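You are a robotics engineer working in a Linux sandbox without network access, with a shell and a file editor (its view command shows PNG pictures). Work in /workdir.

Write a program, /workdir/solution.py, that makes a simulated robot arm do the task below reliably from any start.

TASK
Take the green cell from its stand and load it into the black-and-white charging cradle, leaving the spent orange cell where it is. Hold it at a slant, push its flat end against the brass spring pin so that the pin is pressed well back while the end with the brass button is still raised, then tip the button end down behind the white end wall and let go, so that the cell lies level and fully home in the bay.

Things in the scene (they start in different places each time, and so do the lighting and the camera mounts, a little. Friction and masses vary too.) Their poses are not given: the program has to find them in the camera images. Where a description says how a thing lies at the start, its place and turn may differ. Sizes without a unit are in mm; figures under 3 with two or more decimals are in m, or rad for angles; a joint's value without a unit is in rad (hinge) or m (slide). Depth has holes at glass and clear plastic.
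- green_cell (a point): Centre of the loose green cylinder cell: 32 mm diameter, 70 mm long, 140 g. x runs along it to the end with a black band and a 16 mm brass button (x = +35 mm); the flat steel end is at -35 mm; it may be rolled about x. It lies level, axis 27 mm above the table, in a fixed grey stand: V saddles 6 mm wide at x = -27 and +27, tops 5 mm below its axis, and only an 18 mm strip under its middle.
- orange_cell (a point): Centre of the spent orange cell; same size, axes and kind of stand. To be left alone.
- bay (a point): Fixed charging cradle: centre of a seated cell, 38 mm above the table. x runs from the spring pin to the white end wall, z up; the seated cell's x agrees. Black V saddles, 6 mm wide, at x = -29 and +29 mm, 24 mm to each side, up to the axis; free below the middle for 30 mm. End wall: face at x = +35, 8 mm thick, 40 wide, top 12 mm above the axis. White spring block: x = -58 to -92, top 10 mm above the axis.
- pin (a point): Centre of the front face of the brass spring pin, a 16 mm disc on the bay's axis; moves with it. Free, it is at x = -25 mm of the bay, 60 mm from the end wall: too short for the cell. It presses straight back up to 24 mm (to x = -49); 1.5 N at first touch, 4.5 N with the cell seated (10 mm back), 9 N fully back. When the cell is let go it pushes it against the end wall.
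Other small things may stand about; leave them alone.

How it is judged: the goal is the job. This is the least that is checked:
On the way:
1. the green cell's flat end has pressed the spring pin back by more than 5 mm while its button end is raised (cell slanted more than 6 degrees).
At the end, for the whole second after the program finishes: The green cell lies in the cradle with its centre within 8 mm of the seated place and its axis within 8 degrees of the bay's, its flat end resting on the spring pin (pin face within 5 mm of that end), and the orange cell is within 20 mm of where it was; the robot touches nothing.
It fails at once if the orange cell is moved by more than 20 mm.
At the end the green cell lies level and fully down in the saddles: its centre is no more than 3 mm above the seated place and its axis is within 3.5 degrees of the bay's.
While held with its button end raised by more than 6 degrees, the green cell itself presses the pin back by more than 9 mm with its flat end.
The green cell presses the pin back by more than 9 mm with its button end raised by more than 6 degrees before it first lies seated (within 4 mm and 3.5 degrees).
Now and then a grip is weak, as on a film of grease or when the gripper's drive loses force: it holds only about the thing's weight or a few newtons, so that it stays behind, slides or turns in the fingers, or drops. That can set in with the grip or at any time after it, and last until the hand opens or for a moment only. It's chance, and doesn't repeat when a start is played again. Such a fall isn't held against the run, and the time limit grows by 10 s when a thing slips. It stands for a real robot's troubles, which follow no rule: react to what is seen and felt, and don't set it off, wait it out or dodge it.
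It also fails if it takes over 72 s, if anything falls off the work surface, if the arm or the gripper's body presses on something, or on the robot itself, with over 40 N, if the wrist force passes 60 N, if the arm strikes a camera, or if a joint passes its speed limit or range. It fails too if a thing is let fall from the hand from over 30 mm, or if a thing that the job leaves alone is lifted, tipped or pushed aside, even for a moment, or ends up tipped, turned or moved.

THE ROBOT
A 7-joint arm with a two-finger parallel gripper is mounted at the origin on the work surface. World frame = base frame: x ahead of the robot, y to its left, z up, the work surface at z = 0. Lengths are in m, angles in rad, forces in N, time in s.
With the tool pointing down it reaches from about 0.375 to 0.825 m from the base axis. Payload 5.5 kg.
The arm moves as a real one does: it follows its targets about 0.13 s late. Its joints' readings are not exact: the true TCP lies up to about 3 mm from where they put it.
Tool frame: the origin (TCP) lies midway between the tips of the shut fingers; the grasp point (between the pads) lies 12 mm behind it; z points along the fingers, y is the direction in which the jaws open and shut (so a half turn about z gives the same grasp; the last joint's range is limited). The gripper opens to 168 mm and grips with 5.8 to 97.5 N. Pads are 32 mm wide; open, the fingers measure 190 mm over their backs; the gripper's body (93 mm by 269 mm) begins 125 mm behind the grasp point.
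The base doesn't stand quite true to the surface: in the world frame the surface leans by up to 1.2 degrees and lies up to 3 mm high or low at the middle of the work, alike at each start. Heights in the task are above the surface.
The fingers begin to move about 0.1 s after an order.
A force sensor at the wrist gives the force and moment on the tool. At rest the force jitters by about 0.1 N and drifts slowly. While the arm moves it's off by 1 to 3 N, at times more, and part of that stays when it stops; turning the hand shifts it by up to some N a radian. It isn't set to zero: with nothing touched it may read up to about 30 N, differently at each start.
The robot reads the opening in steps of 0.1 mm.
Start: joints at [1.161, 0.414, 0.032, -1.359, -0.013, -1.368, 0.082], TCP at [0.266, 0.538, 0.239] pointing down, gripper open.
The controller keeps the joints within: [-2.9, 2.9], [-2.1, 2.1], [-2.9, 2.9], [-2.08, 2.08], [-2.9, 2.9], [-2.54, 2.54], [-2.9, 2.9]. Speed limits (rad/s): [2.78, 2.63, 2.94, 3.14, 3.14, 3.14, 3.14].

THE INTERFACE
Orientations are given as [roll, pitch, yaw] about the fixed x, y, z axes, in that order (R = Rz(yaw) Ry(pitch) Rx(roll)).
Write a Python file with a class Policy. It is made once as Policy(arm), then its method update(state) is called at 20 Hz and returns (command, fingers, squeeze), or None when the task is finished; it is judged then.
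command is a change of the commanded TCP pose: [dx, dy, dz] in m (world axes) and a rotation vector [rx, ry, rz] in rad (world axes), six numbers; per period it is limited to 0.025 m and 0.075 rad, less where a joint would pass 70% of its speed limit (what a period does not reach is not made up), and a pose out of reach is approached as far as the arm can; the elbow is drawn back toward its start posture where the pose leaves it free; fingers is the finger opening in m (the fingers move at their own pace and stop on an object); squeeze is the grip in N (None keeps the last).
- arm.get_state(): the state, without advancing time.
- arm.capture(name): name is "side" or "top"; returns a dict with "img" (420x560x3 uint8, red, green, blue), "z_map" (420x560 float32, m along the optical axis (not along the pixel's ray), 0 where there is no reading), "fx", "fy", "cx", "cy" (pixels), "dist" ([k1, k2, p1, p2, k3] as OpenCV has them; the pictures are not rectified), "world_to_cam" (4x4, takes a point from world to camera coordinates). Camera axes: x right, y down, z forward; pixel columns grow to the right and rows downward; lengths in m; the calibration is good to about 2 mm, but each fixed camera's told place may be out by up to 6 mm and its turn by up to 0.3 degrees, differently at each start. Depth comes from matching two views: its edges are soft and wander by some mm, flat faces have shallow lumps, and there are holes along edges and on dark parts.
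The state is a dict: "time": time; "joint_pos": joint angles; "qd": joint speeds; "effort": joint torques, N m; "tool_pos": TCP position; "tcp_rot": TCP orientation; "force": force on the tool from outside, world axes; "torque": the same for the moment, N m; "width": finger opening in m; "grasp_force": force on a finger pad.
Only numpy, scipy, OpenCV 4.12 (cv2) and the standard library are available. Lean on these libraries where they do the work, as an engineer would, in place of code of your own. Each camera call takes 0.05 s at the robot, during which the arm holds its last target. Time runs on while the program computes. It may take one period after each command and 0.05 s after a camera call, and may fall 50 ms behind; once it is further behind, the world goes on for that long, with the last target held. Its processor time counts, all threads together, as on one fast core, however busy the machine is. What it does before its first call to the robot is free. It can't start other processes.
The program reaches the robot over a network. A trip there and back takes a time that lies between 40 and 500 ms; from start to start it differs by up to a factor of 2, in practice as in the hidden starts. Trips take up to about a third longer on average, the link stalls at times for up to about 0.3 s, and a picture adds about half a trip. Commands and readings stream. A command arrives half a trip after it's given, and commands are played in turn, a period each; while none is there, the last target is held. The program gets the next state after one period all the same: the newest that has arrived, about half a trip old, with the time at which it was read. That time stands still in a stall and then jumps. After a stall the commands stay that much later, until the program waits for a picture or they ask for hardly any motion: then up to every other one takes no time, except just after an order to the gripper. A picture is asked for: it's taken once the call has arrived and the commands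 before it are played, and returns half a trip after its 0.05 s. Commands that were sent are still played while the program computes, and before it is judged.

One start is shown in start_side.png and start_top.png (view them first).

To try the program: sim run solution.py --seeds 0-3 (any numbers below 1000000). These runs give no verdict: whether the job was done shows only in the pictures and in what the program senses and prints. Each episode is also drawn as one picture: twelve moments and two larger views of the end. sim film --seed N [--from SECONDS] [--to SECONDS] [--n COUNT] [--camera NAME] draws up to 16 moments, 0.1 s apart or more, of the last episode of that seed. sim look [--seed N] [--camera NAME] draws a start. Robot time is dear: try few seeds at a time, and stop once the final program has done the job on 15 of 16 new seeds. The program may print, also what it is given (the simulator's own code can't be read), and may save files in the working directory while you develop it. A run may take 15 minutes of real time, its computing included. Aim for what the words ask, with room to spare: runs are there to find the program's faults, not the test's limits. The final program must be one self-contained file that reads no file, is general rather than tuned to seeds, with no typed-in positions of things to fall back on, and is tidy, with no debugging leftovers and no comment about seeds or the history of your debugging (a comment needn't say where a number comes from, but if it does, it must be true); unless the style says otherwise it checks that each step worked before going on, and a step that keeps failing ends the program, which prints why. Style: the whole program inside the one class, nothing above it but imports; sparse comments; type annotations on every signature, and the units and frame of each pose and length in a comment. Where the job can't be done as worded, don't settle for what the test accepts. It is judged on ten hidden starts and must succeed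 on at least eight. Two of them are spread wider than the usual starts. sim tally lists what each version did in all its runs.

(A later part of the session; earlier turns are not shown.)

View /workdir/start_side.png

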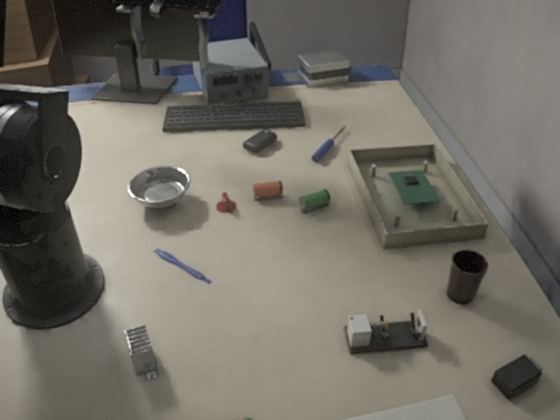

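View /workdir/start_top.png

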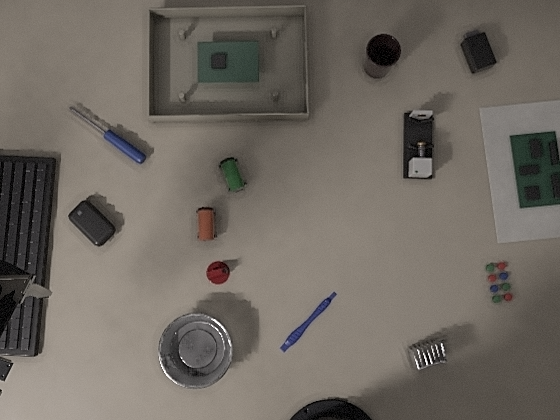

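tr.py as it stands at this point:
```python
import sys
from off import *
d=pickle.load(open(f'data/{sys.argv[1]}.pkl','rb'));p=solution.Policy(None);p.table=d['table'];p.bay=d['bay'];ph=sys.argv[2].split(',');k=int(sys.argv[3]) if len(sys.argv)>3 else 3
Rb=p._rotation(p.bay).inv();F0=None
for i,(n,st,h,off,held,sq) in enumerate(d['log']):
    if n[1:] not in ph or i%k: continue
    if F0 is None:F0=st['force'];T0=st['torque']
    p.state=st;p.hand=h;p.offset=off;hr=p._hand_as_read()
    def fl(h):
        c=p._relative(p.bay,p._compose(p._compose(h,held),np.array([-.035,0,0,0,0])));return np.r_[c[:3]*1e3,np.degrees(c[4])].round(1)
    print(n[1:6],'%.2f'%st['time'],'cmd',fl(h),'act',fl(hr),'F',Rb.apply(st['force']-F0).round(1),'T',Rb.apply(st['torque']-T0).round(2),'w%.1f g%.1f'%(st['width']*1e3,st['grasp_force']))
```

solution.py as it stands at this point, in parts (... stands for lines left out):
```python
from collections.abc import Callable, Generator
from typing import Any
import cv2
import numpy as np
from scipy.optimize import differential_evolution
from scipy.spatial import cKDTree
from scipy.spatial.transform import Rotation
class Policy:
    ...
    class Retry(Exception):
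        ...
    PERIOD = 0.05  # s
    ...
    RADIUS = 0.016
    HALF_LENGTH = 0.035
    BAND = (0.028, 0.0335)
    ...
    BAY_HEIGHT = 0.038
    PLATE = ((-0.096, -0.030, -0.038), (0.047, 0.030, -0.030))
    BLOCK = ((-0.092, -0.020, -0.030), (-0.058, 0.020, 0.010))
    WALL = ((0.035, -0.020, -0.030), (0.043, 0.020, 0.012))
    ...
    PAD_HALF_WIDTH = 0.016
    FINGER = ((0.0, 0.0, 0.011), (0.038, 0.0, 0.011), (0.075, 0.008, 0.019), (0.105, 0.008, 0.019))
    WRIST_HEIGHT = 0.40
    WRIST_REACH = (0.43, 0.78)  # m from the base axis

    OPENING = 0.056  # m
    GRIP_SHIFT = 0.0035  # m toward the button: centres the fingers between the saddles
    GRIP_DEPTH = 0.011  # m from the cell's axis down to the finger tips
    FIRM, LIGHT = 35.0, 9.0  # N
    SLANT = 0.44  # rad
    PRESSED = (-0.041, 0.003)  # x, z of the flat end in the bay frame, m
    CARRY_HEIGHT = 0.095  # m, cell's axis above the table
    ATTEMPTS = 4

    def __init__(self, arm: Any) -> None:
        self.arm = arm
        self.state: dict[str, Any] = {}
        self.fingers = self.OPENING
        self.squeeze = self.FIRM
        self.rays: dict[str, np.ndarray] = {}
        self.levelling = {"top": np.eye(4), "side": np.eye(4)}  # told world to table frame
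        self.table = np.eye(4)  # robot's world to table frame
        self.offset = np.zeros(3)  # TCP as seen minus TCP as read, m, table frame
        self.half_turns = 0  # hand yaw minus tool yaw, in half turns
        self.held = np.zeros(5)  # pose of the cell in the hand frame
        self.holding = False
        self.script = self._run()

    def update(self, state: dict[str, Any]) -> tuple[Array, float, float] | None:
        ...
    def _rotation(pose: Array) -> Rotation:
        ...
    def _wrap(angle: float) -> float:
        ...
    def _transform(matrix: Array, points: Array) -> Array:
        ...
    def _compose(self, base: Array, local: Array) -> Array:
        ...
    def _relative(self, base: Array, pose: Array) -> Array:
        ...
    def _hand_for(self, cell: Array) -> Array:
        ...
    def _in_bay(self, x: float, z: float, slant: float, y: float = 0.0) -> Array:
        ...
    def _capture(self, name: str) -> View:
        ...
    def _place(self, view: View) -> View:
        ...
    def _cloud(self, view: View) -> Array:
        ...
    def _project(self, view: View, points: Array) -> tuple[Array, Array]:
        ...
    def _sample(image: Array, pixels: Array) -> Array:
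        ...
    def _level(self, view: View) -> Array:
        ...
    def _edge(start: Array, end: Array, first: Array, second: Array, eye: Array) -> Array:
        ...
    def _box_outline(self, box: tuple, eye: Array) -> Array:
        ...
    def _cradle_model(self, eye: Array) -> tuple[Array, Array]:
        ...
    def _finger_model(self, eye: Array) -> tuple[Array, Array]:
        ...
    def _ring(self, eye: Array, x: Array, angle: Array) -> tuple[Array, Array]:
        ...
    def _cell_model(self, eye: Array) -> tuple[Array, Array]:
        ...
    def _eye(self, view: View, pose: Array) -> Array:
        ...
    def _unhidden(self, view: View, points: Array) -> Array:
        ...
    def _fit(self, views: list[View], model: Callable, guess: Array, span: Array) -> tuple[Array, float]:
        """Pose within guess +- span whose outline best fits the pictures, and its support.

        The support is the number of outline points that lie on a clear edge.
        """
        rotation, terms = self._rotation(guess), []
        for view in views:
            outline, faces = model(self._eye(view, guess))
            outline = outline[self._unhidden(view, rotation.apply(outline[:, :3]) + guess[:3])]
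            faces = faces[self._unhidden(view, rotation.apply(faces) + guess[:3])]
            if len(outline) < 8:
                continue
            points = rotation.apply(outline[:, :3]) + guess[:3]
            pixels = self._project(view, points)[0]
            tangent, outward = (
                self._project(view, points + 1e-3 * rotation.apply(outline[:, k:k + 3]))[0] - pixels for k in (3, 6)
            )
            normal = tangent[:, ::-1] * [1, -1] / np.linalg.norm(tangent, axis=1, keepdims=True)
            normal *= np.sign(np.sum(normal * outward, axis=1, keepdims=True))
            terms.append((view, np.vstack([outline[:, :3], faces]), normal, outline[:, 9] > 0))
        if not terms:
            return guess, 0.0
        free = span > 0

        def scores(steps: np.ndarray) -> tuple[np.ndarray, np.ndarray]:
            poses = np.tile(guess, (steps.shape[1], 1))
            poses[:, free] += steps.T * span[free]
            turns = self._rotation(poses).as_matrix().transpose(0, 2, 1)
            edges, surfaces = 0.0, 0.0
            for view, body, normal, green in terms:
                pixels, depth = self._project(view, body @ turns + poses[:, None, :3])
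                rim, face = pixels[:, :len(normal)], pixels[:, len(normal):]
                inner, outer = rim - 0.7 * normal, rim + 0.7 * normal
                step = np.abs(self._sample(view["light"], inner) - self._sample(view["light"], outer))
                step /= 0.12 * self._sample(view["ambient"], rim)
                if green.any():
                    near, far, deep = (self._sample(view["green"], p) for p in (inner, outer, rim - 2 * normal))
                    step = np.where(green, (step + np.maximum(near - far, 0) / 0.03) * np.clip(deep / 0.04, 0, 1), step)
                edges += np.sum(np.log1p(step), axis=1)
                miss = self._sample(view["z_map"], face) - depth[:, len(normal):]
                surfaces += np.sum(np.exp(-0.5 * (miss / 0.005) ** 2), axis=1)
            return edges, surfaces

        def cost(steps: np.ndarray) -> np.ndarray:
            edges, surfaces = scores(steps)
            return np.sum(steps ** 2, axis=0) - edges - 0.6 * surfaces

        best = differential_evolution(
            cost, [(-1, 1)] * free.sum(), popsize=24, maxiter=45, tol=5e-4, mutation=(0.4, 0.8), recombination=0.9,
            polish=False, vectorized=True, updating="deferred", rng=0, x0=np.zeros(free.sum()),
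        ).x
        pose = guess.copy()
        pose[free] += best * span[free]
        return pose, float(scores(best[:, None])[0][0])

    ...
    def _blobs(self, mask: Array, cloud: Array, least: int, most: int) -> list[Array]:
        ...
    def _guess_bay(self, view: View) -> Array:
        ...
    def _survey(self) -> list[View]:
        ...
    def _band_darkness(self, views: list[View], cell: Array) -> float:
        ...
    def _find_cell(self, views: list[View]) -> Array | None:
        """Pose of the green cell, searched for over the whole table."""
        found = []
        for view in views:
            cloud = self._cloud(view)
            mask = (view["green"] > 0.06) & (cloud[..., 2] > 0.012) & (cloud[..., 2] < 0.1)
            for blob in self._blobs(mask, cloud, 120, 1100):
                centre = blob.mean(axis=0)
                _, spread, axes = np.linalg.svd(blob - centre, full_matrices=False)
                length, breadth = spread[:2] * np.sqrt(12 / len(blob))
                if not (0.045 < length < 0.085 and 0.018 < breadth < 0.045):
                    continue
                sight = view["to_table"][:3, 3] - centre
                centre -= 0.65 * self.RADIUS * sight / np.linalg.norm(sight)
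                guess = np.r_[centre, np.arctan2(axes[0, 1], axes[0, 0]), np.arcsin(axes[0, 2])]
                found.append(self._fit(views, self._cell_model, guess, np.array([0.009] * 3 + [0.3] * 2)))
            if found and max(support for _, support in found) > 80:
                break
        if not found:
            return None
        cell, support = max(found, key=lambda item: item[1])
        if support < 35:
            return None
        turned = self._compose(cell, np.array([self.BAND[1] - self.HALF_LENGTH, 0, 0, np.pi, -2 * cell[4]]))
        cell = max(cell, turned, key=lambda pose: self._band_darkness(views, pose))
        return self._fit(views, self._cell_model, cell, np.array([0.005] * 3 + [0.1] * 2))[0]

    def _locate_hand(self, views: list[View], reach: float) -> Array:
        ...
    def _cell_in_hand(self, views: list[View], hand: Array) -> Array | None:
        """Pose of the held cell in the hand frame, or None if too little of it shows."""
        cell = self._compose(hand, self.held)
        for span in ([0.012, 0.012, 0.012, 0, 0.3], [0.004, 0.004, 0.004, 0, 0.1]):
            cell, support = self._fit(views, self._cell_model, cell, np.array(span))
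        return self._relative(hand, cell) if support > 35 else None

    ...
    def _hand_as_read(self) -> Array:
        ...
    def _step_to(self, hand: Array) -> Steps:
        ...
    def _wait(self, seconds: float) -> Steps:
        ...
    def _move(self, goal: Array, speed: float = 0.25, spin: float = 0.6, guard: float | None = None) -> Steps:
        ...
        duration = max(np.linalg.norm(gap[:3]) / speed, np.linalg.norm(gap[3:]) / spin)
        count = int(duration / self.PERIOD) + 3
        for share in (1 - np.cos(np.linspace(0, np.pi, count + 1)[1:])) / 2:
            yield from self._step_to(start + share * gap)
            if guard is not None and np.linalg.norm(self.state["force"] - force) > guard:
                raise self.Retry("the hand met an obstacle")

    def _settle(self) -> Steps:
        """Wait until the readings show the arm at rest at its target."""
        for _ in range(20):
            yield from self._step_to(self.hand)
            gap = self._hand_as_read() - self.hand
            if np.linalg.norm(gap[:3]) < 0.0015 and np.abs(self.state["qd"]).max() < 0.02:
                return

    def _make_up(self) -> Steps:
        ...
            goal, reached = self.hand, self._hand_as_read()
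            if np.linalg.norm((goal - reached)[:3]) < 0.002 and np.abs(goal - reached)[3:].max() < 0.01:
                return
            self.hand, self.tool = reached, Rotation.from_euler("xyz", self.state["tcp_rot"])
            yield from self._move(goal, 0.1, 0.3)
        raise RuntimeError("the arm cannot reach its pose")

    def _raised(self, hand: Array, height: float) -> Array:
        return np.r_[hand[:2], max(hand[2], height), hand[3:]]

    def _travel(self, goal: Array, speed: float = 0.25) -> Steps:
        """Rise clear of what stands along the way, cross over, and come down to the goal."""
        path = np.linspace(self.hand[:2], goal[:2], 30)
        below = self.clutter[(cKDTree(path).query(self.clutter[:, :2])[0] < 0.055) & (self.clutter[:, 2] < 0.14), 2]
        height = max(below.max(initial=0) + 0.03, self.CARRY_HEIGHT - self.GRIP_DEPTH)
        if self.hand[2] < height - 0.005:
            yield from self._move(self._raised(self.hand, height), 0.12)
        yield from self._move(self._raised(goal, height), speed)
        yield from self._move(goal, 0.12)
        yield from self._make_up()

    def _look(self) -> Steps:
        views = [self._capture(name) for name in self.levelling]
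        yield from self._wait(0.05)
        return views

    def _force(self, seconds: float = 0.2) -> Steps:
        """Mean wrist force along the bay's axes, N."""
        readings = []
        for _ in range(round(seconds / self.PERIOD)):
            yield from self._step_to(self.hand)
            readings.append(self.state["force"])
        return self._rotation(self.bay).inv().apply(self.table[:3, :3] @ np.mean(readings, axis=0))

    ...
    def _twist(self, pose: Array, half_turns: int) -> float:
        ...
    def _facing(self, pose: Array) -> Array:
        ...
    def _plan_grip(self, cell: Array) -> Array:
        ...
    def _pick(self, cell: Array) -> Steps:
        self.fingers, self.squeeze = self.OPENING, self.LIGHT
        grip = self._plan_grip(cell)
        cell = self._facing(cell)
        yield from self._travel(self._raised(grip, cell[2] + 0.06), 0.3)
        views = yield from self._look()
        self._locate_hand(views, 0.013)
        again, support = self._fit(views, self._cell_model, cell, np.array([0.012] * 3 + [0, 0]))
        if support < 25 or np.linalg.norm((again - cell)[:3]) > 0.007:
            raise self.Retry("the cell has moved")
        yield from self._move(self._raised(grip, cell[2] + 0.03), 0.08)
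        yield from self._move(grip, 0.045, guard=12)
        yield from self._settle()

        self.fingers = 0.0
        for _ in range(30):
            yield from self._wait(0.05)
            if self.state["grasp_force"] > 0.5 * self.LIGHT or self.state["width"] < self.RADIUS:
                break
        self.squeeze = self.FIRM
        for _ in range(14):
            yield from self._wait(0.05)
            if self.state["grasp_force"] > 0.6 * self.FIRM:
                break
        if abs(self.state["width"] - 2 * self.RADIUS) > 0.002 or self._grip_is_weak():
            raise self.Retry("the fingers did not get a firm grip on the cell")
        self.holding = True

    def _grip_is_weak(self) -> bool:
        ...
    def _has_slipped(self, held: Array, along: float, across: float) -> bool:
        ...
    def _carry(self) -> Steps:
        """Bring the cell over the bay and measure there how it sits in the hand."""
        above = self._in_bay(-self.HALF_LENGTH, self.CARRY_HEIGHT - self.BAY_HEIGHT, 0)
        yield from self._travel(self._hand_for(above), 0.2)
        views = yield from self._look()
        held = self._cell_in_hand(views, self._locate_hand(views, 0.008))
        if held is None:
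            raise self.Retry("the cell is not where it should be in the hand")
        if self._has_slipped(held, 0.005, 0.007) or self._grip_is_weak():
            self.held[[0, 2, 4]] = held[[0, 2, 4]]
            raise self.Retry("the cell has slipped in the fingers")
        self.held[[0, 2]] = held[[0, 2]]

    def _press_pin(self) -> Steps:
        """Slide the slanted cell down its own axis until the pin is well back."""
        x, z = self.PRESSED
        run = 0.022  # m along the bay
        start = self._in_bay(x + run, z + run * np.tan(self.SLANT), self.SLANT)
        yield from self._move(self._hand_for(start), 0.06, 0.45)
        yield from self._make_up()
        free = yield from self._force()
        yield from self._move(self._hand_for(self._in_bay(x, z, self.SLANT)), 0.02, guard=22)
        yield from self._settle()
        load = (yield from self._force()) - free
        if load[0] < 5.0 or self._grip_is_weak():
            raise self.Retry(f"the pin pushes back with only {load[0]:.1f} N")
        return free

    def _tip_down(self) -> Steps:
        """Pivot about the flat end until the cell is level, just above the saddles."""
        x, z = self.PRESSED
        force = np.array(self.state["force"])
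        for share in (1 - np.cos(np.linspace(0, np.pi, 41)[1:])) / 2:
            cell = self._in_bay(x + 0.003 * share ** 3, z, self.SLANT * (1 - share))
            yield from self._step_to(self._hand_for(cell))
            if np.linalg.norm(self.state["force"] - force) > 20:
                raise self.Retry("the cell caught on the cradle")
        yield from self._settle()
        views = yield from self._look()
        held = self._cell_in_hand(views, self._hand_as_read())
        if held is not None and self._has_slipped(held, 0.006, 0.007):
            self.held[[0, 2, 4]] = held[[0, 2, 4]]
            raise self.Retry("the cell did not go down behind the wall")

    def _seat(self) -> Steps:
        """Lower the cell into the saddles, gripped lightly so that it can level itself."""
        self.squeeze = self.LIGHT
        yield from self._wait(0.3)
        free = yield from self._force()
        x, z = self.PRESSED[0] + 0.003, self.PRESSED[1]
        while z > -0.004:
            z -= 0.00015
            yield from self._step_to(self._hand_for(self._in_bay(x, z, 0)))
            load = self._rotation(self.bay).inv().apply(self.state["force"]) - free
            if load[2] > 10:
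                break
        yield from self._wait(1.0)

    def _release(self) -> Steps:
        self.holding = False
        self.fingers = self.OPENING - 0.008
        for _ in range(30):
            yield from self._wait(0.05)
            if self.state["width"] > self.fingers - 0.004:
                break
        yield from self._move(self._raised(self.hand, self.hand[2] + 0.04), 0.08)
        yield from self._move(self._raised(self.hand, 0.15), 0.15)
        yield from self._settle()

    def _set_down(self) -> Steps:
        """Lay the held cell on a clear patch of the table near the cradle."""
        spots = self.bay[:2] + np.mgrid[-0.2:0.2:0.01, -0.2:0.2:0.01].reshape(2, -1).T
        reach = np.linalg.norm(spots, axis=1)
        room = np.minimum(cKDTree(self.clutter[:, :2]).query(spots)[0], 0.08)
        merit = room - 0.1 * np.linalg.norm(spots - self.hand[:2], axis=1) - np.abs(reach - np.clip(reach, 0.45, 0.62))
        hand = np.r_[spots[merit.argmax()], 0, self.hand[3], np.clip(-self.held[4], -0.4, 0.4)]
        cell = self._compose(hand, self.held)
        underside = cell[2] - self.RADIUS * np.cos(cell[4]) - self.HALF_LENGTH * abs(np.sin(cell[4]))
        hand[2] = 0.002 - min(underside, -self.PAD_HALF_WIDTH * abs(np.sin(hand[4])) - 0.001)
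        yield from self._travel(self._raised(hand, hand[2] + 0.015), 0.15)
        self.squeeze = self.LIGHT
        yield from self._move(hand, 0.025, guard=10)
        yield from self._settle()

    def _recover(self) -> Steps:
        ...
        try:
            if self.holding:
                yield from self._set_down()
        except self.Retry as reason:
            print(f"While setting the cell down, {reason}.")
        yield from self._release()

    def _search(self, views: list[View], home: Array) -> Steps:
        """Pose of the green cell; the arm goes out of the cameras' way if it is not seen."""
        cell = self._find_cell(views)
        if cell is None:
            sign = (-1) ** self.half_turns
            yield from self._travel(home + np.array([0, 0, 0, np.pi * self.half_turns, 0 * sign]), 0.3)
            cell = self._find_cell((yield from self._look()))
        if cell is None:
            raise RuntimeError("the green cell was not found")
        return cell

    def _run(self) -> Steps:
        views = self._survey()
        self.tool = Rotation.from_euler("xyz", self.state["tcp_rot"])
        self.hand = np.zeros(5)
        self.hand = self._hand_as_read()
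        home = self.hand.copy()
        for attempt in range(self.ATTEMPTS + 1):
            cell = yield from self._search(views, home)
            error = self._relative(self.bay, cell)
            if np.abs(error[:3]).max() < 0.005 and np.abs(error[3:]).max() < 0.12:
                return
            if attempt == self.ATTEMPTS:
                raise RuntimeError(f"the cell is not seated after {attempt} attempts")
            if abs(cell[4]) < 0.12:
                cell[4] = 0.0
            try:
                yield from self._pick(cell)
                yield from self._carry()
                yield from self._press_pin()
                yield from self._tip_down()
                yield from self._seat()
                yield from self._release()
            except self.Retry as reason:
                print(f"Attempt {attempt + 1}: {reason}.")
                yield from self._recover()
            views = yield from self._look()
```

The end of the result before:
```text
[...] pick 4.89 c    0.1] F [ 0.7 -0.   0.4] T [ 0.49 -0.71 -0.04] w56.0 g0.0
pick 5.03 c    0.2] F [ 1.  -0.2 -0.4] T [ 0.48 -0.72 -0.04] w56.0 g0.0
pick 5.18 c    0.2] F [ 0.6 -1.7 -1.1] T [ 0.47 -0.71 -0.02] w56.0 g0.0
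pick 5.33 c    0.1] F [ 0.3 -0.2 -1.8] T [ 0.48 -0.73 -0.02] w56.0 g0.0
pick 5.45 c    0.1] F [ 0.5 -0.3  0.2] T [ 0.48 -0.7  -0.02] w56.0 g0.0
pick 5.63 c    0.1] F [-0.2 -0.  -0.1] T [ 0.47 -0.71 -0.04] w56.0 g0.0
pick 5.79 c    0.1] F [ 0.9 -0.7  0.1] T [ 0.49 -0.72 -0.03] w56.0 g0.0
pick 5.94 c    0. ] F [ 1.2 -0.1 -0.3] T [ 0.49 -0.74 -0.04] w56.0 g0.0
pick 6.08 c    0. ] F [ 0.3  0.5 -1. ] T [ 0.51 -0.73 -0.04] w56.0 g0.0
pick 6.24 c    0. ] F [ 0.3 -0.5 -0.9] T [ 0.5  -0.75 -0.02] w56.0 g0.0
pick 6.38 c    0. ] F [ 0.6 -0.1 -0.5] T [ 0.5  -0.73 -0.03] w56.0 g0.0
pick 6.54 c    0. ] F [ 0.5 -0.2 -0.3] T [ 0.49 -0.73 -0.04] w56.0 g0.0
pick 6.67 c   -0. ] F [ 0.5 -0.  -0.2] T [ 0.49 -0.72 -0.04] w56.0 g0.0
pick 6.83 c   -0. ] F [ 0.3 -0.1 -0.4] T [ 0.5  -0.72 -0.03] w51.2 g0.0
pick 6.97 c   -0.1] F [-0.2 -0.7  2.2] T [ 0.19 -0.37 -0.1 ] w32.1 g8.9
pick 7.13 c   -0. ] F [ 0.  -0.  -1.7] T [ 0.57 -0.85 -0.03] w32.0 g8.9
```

```bash
cd /workdir; python3 - <<'E'
s=open('solution.py').read()
def rep(a,b):
    global s
    assert a in s,a
    s=s.replace(a,b)
def sub(start,end,new):
    global s
    a=s.index(start);b=s.index(end) if end else len(s)
    s=s[:a]+new+s[b:]
rep("FIRM, LIGHT = 35.0, 9.0  # N","FIRM, LIGHT = 35.0, 8.0  # N")
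rep("PRESSED = (-0.041, 0.003)","PRESSED = (-0.042, 0.004)")
rep("ATTEMPTS = 4","ATTEMPTS = 5")
rep('''        """Pose within guess +- span whose outline best fits the pictures, and its support.

        The support is the number of outline points that lie on a clear edge.
''','''        """Pose within guess +- span whose outline best fits the pictures, and its support.

        The span is along the body's own axes. The support sums the outline's edge strength,
        about 1 for each point on a clear edge.
''')
rep('''        def scores(steps: np.ndarray) -> tuple[np.ndarray, np.ndarray]:
            poses = np.tile(guess, (steps.shape[1], 1))
            poses[:, free] += steps.T * span[free]
''','''        def candidates(steps: np.ndarray) -> np.ndarray:
            shifts = np.zeros((steps.shape[1], 5))
            shifts[:, free] = steps.T * span[free]
            return guess + np.c_[rotation.apply(shifts[:, :3]), shifts[:, 3:]]

        def scores(steps: np.ndarray) -> tuple[np.ndarray, np.ndarray]:
            poses = candidates(steps)
''')
rep('''        ).x
        pose = guess.copy()
        pose[free] += best * span[free]
        return pose, float(scores(best[:, None])[0][0])''','''        ).x[:, None]
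        return candidates(best)[0], float(scores(best)[0][0])''')
rep('''        cell = max(cell, turned, key=lambda pose: self._band_darkness(views, pose))
''','''        if np.linalg.norm((cell - self.bay)[:2]) < 0.045 and abs(np.cos(cell[3] - self.bay[3])) > 0.8:
            # The band does not show against the black cradle; a cell in it lies as it was brought.
            cell = max(cell, turned, key=lambda pose: np.cos(pose[3] - self.bay[3]))
        else:
            cell = max(cell, turned, key=lambda pose: self._band_darkness(views, pose))
''')
rep("for span in ([0.012, 0.012, 0.012, 0, 0.3], [0.004, 0.004, 0.004, 0, 0.1]):","for span in ([0.012, 0, 0.012, 0, 0.3], [0.004, 0, 0.004, 0, 0.1]):")
sub("    def _settle","    def _raised",'''    def _settle(self, slack: float = 0.003) -> Steps:
        """Wait until the readings show the arm at rest within `slack` (m) of its target."""
        for _ in range(20):
            yield from self._step_to(self.hand)
            gap = self._hand_as_read() - self.hand
            if np.linalg.norm(gap[:3]) < slack and np.abs(self.state["qd"]).max() < 0.015:
                return

    def _make_up(self) -> Steps:
        """In free space, make up for what the controller clipped from the last move."""
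        for _ in range(3):
            yield from self._settle()
            goal, reached = self.hand, self._hand_as_read()
            if np.linalg.norm((goal - reached)[:3]) < 0.003 and np.abs(goal - reached)[3:].max() < 0.015:
                return
            self.hand, self.tool = reached, Rotation.from_euler("xyz", self.state["tcp_rot"])
            yield from self._move(goal, 0.1, 0.3)
        raise RuntimeError("the arm cannot reach its pose")

''')
sub("    def _force","    # The job",'''    def _force(self) -> Array:
        """Wrist force along the bay's axes, N, not zeroed."""
        return self._rotation(self.bay).inv().apply(self.table[:3, :3] @ self.state["force"])

    def _mean_force(self) -> Steps:
        readings = []
        for _ in range(4):
            yield from self._step_to(self.hand)
            readings.append(self._force())
        return np.mean(readings, axis=0)

''')
rep('''        """Bring the cell over the bay and measure there how it sits in the hand."""''','''        """Bring the cell over the bay and measure how it sits in the hand; returns the force zero."""''')
rep('''        self.held[[0, 2]] = held[[0, 2]]
''','''        self.held[[0, 2]] = held[[0, 2]]
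        return (yield from self._mean_force())
''')
sub("    def _press_pin","    def _set_down",'''    def _press_pin(self) -> Steps:
        """Slide the slanted cell down its own axis until the pin is well back."""
        x, z = self.PRESSED
        run = 0.023  # m along the bay
        start = self._in_bay(x + run, z + run * np.tan(self.SLANT), self.SLANT)
        yield from self._move(self._hand_for(start), 0.06, 0.45)
        yield from self._make_up()
        zero = yield from self._mean_force()
        for extra in (0.0, 0.003):
            yield from self._move(self._hand_for(self._in_bay(x - extra, z, self.SLANT)), 0.025, guard=22)
            yield from self._wait(0.4)
            yield from self._settle(0.005)
            push = ((yield from self._mean_force()) - zero)[0]
            if push > self.PIN_FORCE and not self._grip_is_weak():
                return x - extra
        raise self.Retry(f"the grip gave way or the pin was missed ({push:.1f} N from the pin)")

    def _tip_down(self, x: float) -> Steps:
        """Pivot about the flat end, at x (m, bay frame), until the cell is level above the saddles."""
        force = self._force()
        for share in (1 - np.cos(np.linspace(0, np.pi, 37)[1:])) / 2:
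            cell = self._in_bay(x + 0.004 * share ** 3, self.PRESSED[1], self.SLANT * (1 - share))
            yield from self._step_to(self._hand_for(cell))
            if np.linalg.norm(self._force() - force) > 22:
                raise self.Retry("the cell caught on the cradle")
        yield from self._wait(0.2)
        held = self._cell_in_hand((yield from self._look()), self._hand_as_read())
        if held is not None and self._has_slipped(held, 0.007, 0.007):
            self.held[[0, 2, 4]] = held[[0, 2, 4]]
            raise self.Retry("the cell did not go down behind the wall")

    def _seat(self, zero: Array) -> Steps:
        """Feel the cell down to the bottom of the saddles, gripped lightly so that it levels."""
        self.squeeze = self.LIGHT
        start, shift, calm = self.hand.copy(), np.zeros(5), 0
        for _ in range(120):
            _, sideways, upward = self._force() - zero
            speed = 0.00045 * np.array([sideways, upward - self.SEATING_FORCE])  # m/s
            shift[1:3] = np.clip(shift[1:3] + self.PERIOD * np.clip(speed, -0.004, 0.004), [-0.008, -0.012], 0.008)
            yield from self._step_to(start + np.r_[self._rotation(self.bay).apply(shift[:3]), 0, 0])
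            down = upward > 0.75 * self.SEATING_FORCE or shift[2] <= -0.012
            calm = calm + 1 if down and abs(sideways) < 1.2 else 0
            if calm == 8:
                return

    def _release(self) -> Steps:
        self.holding = False
        self.fingers = self.OPENING - 0.008
        for _ in range(30):
            yield from self._wait(0.05)
            if self.state["width"] > self.fingers - 0.004:
                break
        yield from self._move(self._raised(self.hand, 0.15), 0.1)

    def _push_home(self) -> Steps:
        """Press a cell that hangs a little high down into the saddles with the shut fingers."""
        self.fingers, self.squeeze = 0.0, self.LIGHT
        above = self._facing(self.bay) + [0, 0, self.RADIUS + 0.012, 0, 0]
        yield from self._travel(above)
        zero = yield from self._mean_force()
        while self.hand[2] > self.bay[2] + self.RADIUS - 0.007 and (self._force() - zero)[2] < 8:
            yield from self._step_to(self.hand - [0, 0, 0.006 * self.PERIOD, 0, 0])
        yield from self._move(self._raised(self.hand, 0.15), 0.1)

''')
rep("yield from self._move(hand, 0.025, guard=10)","yield from self._move(hand, 0.025, guard=15)")
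rep('''    CARRY_HEIGHT''','''    PIN_FORCE = 5.6  # N: the pin is then far enough back for the cell to pass the wall
    SEATING_FORCE = 8.0  # N
    CARRY_HEIGHT''')
sub("    def _search",None,'''    def _search(self, views: list[View]) -> Steps:
        """Pose of the green cell; the arm goes out of the cameras' way if it is not seen."""
        cell = self._find_cell(views)
        if cell is None:
            yield from self._travel(self.home + [0, 0, 0, np.pi * self.half_turns, 0], 0.3)
            cell = self._find_cell((yield from self._look()))
        if cell is None:
            raise RuntimeError("the green cell was not found")
        return cell

    def _lies_in_bay(self, cell: Array, height: float, pitch: float) -> bool:
        """Whether the cell is between pin and wall, within this height (m) and pitch (rad) of seated."""
        x, y, z, yaw, slant = np.abs(self._relative(self.bay, cell))
        return x < 0.006 and y < 0.007 and yaw < 0.2 and z < height and slant < pitch

    def _load(self, cell: Array) -> Steps:
        yield from self._pick(cell)
        zero = yield from self._carry()
        pressed = yield from self._press_pin()
        yield from self._tip_down(pressed)
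        yield from self._seat(zero)
        yield from self._release()

    def _run(self) -> Steps:
        views = self._survey()
        self.tool = Rotation.from_euler("xyz", self.state["tcp_rot"])
        self.hand = self._hand_as_read()
        self.home = self.hand.copy()
        cell, pushed = (yield from self._search(views)), False
        for attempt in range(1, self.ATTEMPTS + 1):
            try:
                pushed = not pushed and self._lies_in_bay(cell, 0.009, 0.25)
                yield from self._push_home() if pushed else self._load(cell)
            except self.Retry as reason:
                print(f"Attempt {attempt}: {reason}.")
                yield from self._recover()
            cell = yield from self._search((yield from self._look()))
            if self._lies_in_bay(cell, *((0.004, 0.1) if pushed else (0.002, 0.05))):
                return
        raise RuntimeError(f"the cell is not seated after {self.ATTEMPTS} attempts")
''')
rep('''        self.held = np.zeros(5)''','''        self.hand = np.zeros(5)  # commanded pose of the hand
        self.held = np.zeros(5)''')
rep('''        grip = self._plan_grip(cell)
''','''        if abs(cell[4]) < 0.12:
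            cell = np.r_[cell[:4], 0.0]  # a nearly level cell is resting level
        grip = self._plan_grip(cell)
''')
open('solution.py','w').write(s)
E
cat solution.py devtail.py > dev.py; sim run dev.py --seeds 1-4
```

```text
seed 1: ran (28.95 s, 0.3 s of it while the program computed)
  peaks (forces smoothed over 0.04 s; joint_speed as a share of its limit): {'wrist_N': 16.26, 'joint_speed': 0.28}
  printed:
      cell (array([0.529, 0.353, 0.026, 6.182, 0.017]), array([ 122.6,  438.1,  -11.9, -412. ,   16.9]))
      offset [ 3.1  7.6 -0.2]
      offset [ 1.6  5.5 -1.7]
      held [ -1.3   0.   14.1   0.  363.3] plan [ -3.3   0.    9.7   0.  380. ]
      held [ -2.1   0.   13.8   0.  389.1] plan [ -1.3   0.   14.1   0.  380. ]
      pick@0.0 carry@8.5 press_pin@13.7 tip_down@17.8 seat@20.7 release@24.5
      cell (array([ 0.546, -0.1  ,  0.036,  0.331,  0.023]), array([-0.1,  1. , -1.5, 19.7, 22.6]))
    Done: the cell lies seated in the cradle.
    file r_55_10 t=27.4
seed 2: stopped at 34.33 s: the force at the wrist passed 60 N (34.33 s, 0.38 s of it while the program computed)
  peaks (forces smoothed over 0.04 s; joint_speed as a share of its limit): {'wrist_N': 68.17, 'joint_speed': 0.38}
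  printed:
      cell (array([ 0.461,  0.286,  0.027,  5.858, -0.023]), array([-279.8,  408.4,  -11.4, -138.3,  -22.6]))
      offset [7.7 5.2 3.1]
      offset [8.8 2.7 5.3]
      held [ -4.6   0.    7.9   0.  308.2] plan [ -3.3   0.    9.8   0.  360. ]
      held [ -3.6   0.   11.2   0.  502.8] plan [ -4.6   0.    7.9   0.  360. ]
      pick@0.0 carry@9.0 press_pin@14.1 tip_down@17.7 seat@20.6 release@23.9
      cell (array([ 0.63 , -0.191,  0.03 ,  1.911,  1.139]), array([  17.3,   -1.6,   -8.5, 2198.2, 1139. ]))
      offset [ 8.5  1.3 -4.4]
seed 3: ran (30.34 s, 0.36 s of it while the program computed)
  peaks (forces smoothed over 0.04 s; joint_speed as a share of its limit): {'wrist_N': 12.05, 'joint_speed': 0.29}
  printed:
      cell (array([0.556, 0.206, 0.027, 5.961, 0.016]), array([  18.4,  455.9,  -11.3, -376.2,   16.1]))
      offset [ 4.3  2.1 -2.1]
      offset [ 4.9  3.2 -5.3]
      held [ -3.3  -0.   12.1   0.  372.7] plan [ -3.3   0.    9.7   0.  380. ]
      held [ -5.4  -0.   11.    0.  287.4] plan [ -3.3   0.   12.1   0.  380. ]
      pick@0.0 carry@8.7 press_pin@13.5 tip_down@17.2 seat@20.1 release@26.1
      cell (array([ 0.561, -0.251,  0.037,  0.055, -0.023]), array([ -1. ,  -0.4,  -1.1,   1.4, -23.1]))
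    Done: the cell lies seated in the cradle.
    file r_56_25 t=28.8
seed 4: ran (27.9 s, 0.28 s of it while the program computed)
  peaks (forces smoothed over 0.04 s; joint_speed as a share of its limit): {'wrist_N': 17.0, 'joint_speed': 0.35}
  printed:
      cell (array([0.528, 0.204, 0.027, 5.941, 0.049]), array([-229.1,  376.7,  -11.2,  -44.5,   49.2]))
      offset [-2.1  0.7 -2.1]
      offset [-0.7 -1.1 -1.9]
      held [ -5.5  -0.   10.2   0.  255.6] plan [ -3.4   0.   10.1   0.  260. ]
      held [ -4.9  -0.    9.7   0.  304.3] plan [ -5.5   0.   10.2   0.  260. ]
      pick@0.0 carry@9.1 press_pin@14.1 tip_down@18.0 seat@20.8 release@23.4
      cell (array([ 0.637, -0.223,  0.037, -0.281,  0.035]), array([-0.1, -0.2, -1.4, 16.5, 35.2]))
    Done: the cell lies seated in the cradle.
    file r_64_22 t=26.3
seed 1 drawn, picture: /workdir/pics/film_13_1.png
seed 2 drawn, picture: /workdir/pics/film_13_2.png
seed 3 drawn, picture: /workdir/pics/film_13_3.png
seed 4 drawn, picture: /workdir/pics/film_13_4.png
4 run
```

```bash
cd /workdir; sim film --seed 2 --from 17 --to 34.3 --n 16; python3 tr.py r_56_25 press_pin,tip_down,seat 4 | tail -62
```

View /workdir/pics/film_13_2.png

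```text
picture: /workdir/pics/part_0_2.png
press 13.46 cmd [-33.4   1.   55.8   0.1] act [-33.4   1.2  56.5   0. ] F [0. 0. 0.] T [0. 0. 0.] w31.5 g35.0
press 13.66 cmd [-32.1   0.9  51.1   3.1] act [-33.3   1.3  56.7   0.1] F [0.1 0.2 0.1] T [ 0.02  0.   -0.  ] w31.5 g35.0
press 13.86 cmd [-29.1   0.7  41.4   9.1] act [-33.5   1.4  56.5   0.1] F [-0.7 -0.2  1.7] T [ 0.03  0.15 -0.01] w31.5 g35.0
press 14.06 cmd [-25.    0.4  29.7  16.2] act [-31.6   3.6  47.8   2.6] F [-1.6  0.3  0.4] T [-0.01  0.11 -0.01] w31.5 g35.0
press 14.24 cmd [-21.1   0.1  19.9  22.1] act [-28.2   4.5  40.9   7.8] F [-0.3 -0.2 -0.4] T [ 0.02  0.29 -0.01] w31.5 g35.0
press 14.46 cmd [-19.1   0.   15.   25.1] act [-24.6   3.8  30.1  15.3] F [-0.1  0.8  0.6] T [ 0.01  0.65 -0.01] w31.5 g35.0
press 14.64 cmd [-19.   -0.   14.8  25.2] act [-21.7   3.4  21.6  21. ] F [-0.8 -0.4  0.1] T [ 0.01  0.93 -0.02] w31.5 g35.0
press 14.83 cmd [-19.   -0.   14.8  25.2] act [-20.1   3.1  16.3  24.4] F [-1.1 -0.5  0.4] T [ 0.03  1.11 -0.02] w31.5 g35.0
press 14.93 cmd [-19.   -0.   14.8  25.2] act [-19.1   2.4  15.5  25. ] F [-0.8 -0.2  0.4] T [ 0.    1.1  -0.03] w31.5 g35.0
press 15.25 cmd [-19.   -0.   14.8  25.2] act [-18.1   0.5  15.4  25.3] F [-0.1 -0.3  0.7] T [-0.02  1.06 -0.03] w31.5 g35.0
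press 15.47 cmd [-19.4  -0.   14.6  25.2] act [-18.8   0.3  15.1  25.2] F [0.2 0.  0.2] T [ 0.02  1.06 -0.03] w31.5 g35.0
press 15.67 cmd [-22.7  -0.   13.1  25.2] act [-19.7  -0.7  15.2  25.2] F [0.6 0.2 0.6] T [ 0.01  1.06 -0.02] w31.5 g35.0
press 15.87 cmd [-28.2   0.   10.5  25.2] act [-20.3  -1.3  15.3  25.2] F [ 0.4 -0.3  0.4] T [-0.03  1.08 -0.03] w31.5 g35.0
press 16.07 cmd [-34.4  -0.    7.6  25.2] act [-19.4  -0.6  15.4  25.3] F [-0.1 -0.1 -0. ] T [ 0.03  1.06 -0.03] w31.5 g35.0
press 16.26 cmd [-39.4  -0.    5.2  25.2] act [-23.    0.1  12.5  25.2] F [0.2 0.2 0.9] T [ 0.01  1.07 -0.03] w31.5 g35.0
press 16.47 cmd [-41.9  -0.    4.1  25.2] act [-29.1   0.3   9.9  25.2] F [ 1.6 -0.   1.4] T [ 0.03  0.57 -0.03] w31.5 g35.0
press 16.64 cmd [-42.   -0.    4.   25.2] act [-33.5   0.2   8.3  25.4] F [2.8 0.1 3. ] T [ 0.    0.15 -0.03] w31.5 g35.0
press 16.85 cmd [-42.   -0.    4.   25.2] act [-38.6   0.4   5.9  25.3] F [5.2 0.2 3.2] T [ 0.02 -0.31 -0.01] w31.5 g35.0
press 17.06 cmd [-42.   -0.    4.   25.2] act [-40.9   0.1   4.8  25.4] F [6.  0.9 4.2] T [ 0.18 -0.53 -0.03] w31.5 g35.0
tip_d 17.25 cmd [-42.  -0.   4.  25.] act [-41.2  -0.1   4.8  25.4] F [6.3 0.9 2.8] T [ 0.18 -0.59 -0.03] w31.5 g35.0
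tip_d 17.47 cmd [-42.   -0.    4.   23.5] act [-41.4  -0.1   4.9  25.4] F [6.2 0.4 2.1] T [ 0.05 -0.61 -0.  ] w31.5 g35.0
tip_d 17.66 cmd [-42.    0.    4.   20.7] act [-41.6  -0.1   5.   25.4] F [6.3 0.1 2.2] T [-0.01 -0.63  0.  ] w31.5 g35.0
tip_d 17.81 cmd [-41.9  -0.    4.   16.9] act [-41.4   0.    5.1  25.4] F [5.2 0.8 1.7] T [ 0.08 -0.48 -0.01] w31.5 g35.0
tip_d 18.07 cmd [-41.5  -0.    4.   12.6] act [-40.4   0.4   6.6  23.7] F [5.2 0.6 2.9] T [ 0.27 -0.52 -0.03] w31.5 g35.0
tip_d 18.27 cmd [-40.8   0.    4.    8.3] act [-41.6  -1.7   6.6  20.7] F [6.3 1.1 2.3] T [ 0.2  -0.75 -0.04] w31.5 g35.0
tip_d 18.47 cmd [-39.8   0.    4.    4.5] act [-41.4  -2.2   6.6  16.8] F [5.8 0.2 3.2] T [-0.05 -0.84 -0.01] w31.5 g35.0
tip_d 18.67 cmd [-38.8  -0.    4.    1.7] act [-40.7  -2.    6.3  12.5] F [5.3 0.5 3.1] T [-0.04 -0.96  0.01] w31.5 g35.0
tip_d 18.86 cmd [-38.1  -0.    4.    0.2] act [-39.9  -1.8   5.8   8.4] F [5.8 0.3 2.3] T [-0.06 -1.08  0.02] w31.5 g35.0
tip_d 19.04 cmd [-38.   0.   4.   0.] act [-38.9  -1.6   5.3   4.9] F [ 6.1 -0.1  1.7] T [-0.06 -1.19  0.02] w31.5 g35.0
seat 20.13 cmd [-38.   -0.    3.8   0. ] act [-37.5  -1.1   4.4   0.4] F [ 5.6 -0.9 -0.6] T [-0.18 -1.56  0.12] w31.5 g35.0
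seat 20.35 cmd [-38.   -0.1   3.    0. ] act [-37.5  -1.1   4.4   0.4] F [ 5.5 -0.8 -0.6] T [-0.19 -1.56  0.13] w31.5 g35.0
seat 20.53 cmd [-38.   -0.2   2.4   0. ] act [-37.5  -1.    4.5   0.4] F [ 5.5 -0.9  0.5] T [-0.17 -1.38  0.09] w31.8 g8.0
seat 20.74 cmd [-38.   -0.3   1.7   0. ] act [-37.2  -0.9   4.4   0.4] F [ 5.2 -1.1  0.6] T [-0.22 -1.34  0.12] w31.8 g8.0
seat 20.94 cmd [-38.   -0.4   1.    0. ] act [-37.   -0.7   4.3   0.4] F [ 5.5 -0.9  0.7] T [-0.22 -1.33  0.12] w31.8 g8.0
seat 21.14 cmd [-38.   -0.4   0.4   0. ] act [-36.8  -0.6   4.3   0.4] F [ 5.4 -0.7  0.9] T [-0.18 -1.27  0.1 ] w31.8 g8.0
seat 21.32 cmd [-38.   -0.5  -0.2   0. ] act [-36.8  -0.3   3.8   0.4] F [ 5.4 -0.4  1.2] T [-0.1  -1.24  0.05] w31.8 g8.0
seat 21.52 cmd [-38.   -0.5  -0.8   0. ] act [-36.8  -0.1   3.5   0.4] F [ 5.5 -0.7  1.2] T [-0.1  -1.25  0.05] w31.8 g8.0
seat 21.74 cmd [-38.   -0.6  -1.4   0. ] act [-36.8  -0.    3.1   0.4] F [ 5.5 -0.6  1.3] T [-0.1  -1.26  0.05] w31.8 g8.0
seat 21.94 cmd [-38.   -0.6  -2.    0. ] act [-36.7   0.2   2.8   0.3] F [ 5.3 -0.4  1.5] T [-0.07 -1.25  0.06] w31.8 g8.0
seat 22.15 cmd [-38.   -0.7  -2.7   0. ] act [-36.3   0.3   2.2   0.4] F [ 5.2 -0.4  1.1] T [-0.01 -1.21 -0.  ] w31.8 g8.0
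seat 22.34 cmd [-38.   -0.7  -3.3   0. ] act [-36.    0.3   1.7   0.4] F [5.  0.3 1.4] T [ 0.   -1.2   0.01] w31.8 g8.0
seat 22.54 cmd [-38.   -0.7  -3.8   0. ] act [-36.    0.4   1.1   0.4] F [ 5.1 -0.1  1.5] T [-0.   -1.19 -0.01] w31.8 g8.0
seat 22.73 cmd [-38.   -0.7  -4.4   0. ] act [-36.1   0.4   0.2   0.3] F [5.2 0.1 1.4] T [ 0.02 -1.21 -0.01] w31.8 g8.0
seat 22.95 cmd [-38.   -0.7  -5.    0. ] act [-36.1   0.4  -0.6   0.3] F [5.4 0.1 1.5] T [ 0.03 -1.2  -0.01] w31.8 g8.0
seat 23.11 cmd [-38.   -0.6  -5.5   0. ] act [-36.2   0.4  -0.8   0.3] F [5.4 1.3 4.5] T [ 0.29 -0.91 -0.1 ] w31.8 g8.0
seat 23.32 cmd [-38.   -0.4  -5.6   0. ] act [-36.3   0.8  -1.2   0.3] F [5.8 3.4 8.5] T [ 0.78 -0.53 -0.31] w31.8 g8.0
seat 23.54 cmd [-38.   -0.   -5.4   0. ] act [-36.2   1.   -1.4   0.3] F [ 5.6  4.5 10.1] T [ 1.01 -0.35 -0.4 ] w31.8 g8.0
seat 23.73 cmd [-38.    0.3  -5.2   0. ] act [-36.3   1.1  -1.6   0.3] F [ 5.8  4.6 10.4] T [ 1.03 -0.38 -0.4 ] w31.8 g8.0
seat 23.93 cmd [-38.    0.8  -4.9   0. ] act [-36.3   1.4  -1.8   0.3] F [ 6.2  4.7 10.5] T [ 0.99 -0.56 -0.38] w31.8 g8.0
seat 24.12 cmd [-38.    1.1  -4.8   0. ] act [-36.4   1.6  -1.9   0.3] F [6.7 4.7 9.6] T [ 1.03 -0.76 -0.38] w31.8 g8.0
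seat 24.29 cmd [-38.    1.5  -4.7   0. ] act [-36.6   1.8  -2.1   0.3] F [6.7 4.6 9. ] T [ 1.02 -0.87 -0.37] w31.8 g8.0
seat 24.50 cmd [-38.    1.9  -4.6   0. ] act [-36.8   2.   -2.2   0.3] F [7.  4.4 8.5] T [ 1.01 -0.97 -0.36] w31.8 g8.0
seat 24.73 cmd [-38.    2.3  -4.5   0. ] act [-37.1   2.2  -2.4   0.2] F [7.1 4.3 8.4] T [ 1.03 -1.   -0.35] w31.8 g8.0
seat 24.93 cmd [-38.    2.7  -4.5   0. ] act [-37.2   2.4  -2.5   0.2] F [7.3 4.4 8.5] T [ 1.03 -1.01 -0.35] w31.8 g8.0
seat 25.14 cmd [-38.    3.1  -4.4   0. ] act [-37.5   2.6  -2.7   0.2] F [7.2 4.9 8.9] T [ 1.11 -1.   -0.39] w31.8 g8.0
seat 25.34 cmd [-38.    3.5  -4.3   0. ] act [-37.7   2.8  -2.8   0.2] F [7.5 5.1 9.3] T [ 1.13 -1.02 -0.39] w31.8 g8.0
seat 25.52 cmd [-38.    4.   -4.1   0. ] act [-37.8   2.9  -2.9   0.2] F [7.7 5.2 9.4] T [ 1.19 -1.04 -0.42] w31.8 g8.0
seat 25.75 cmd [-38.    4.4  -4.    0. ] act [-38.2   3.1  -3.1   0.1] F [7.8 5.4 9.3] T [ 1.23 -1.09 -0.43] w31.8 g8.0
seat 25.94 cmd [-38.    4.9  -3.9   0. ] act [-38.4   3.3  -3.2   0.1] F [8.1 5.1 9.3] T [ 1.25 -1.13 -0.42] w31.8 g8.0
```

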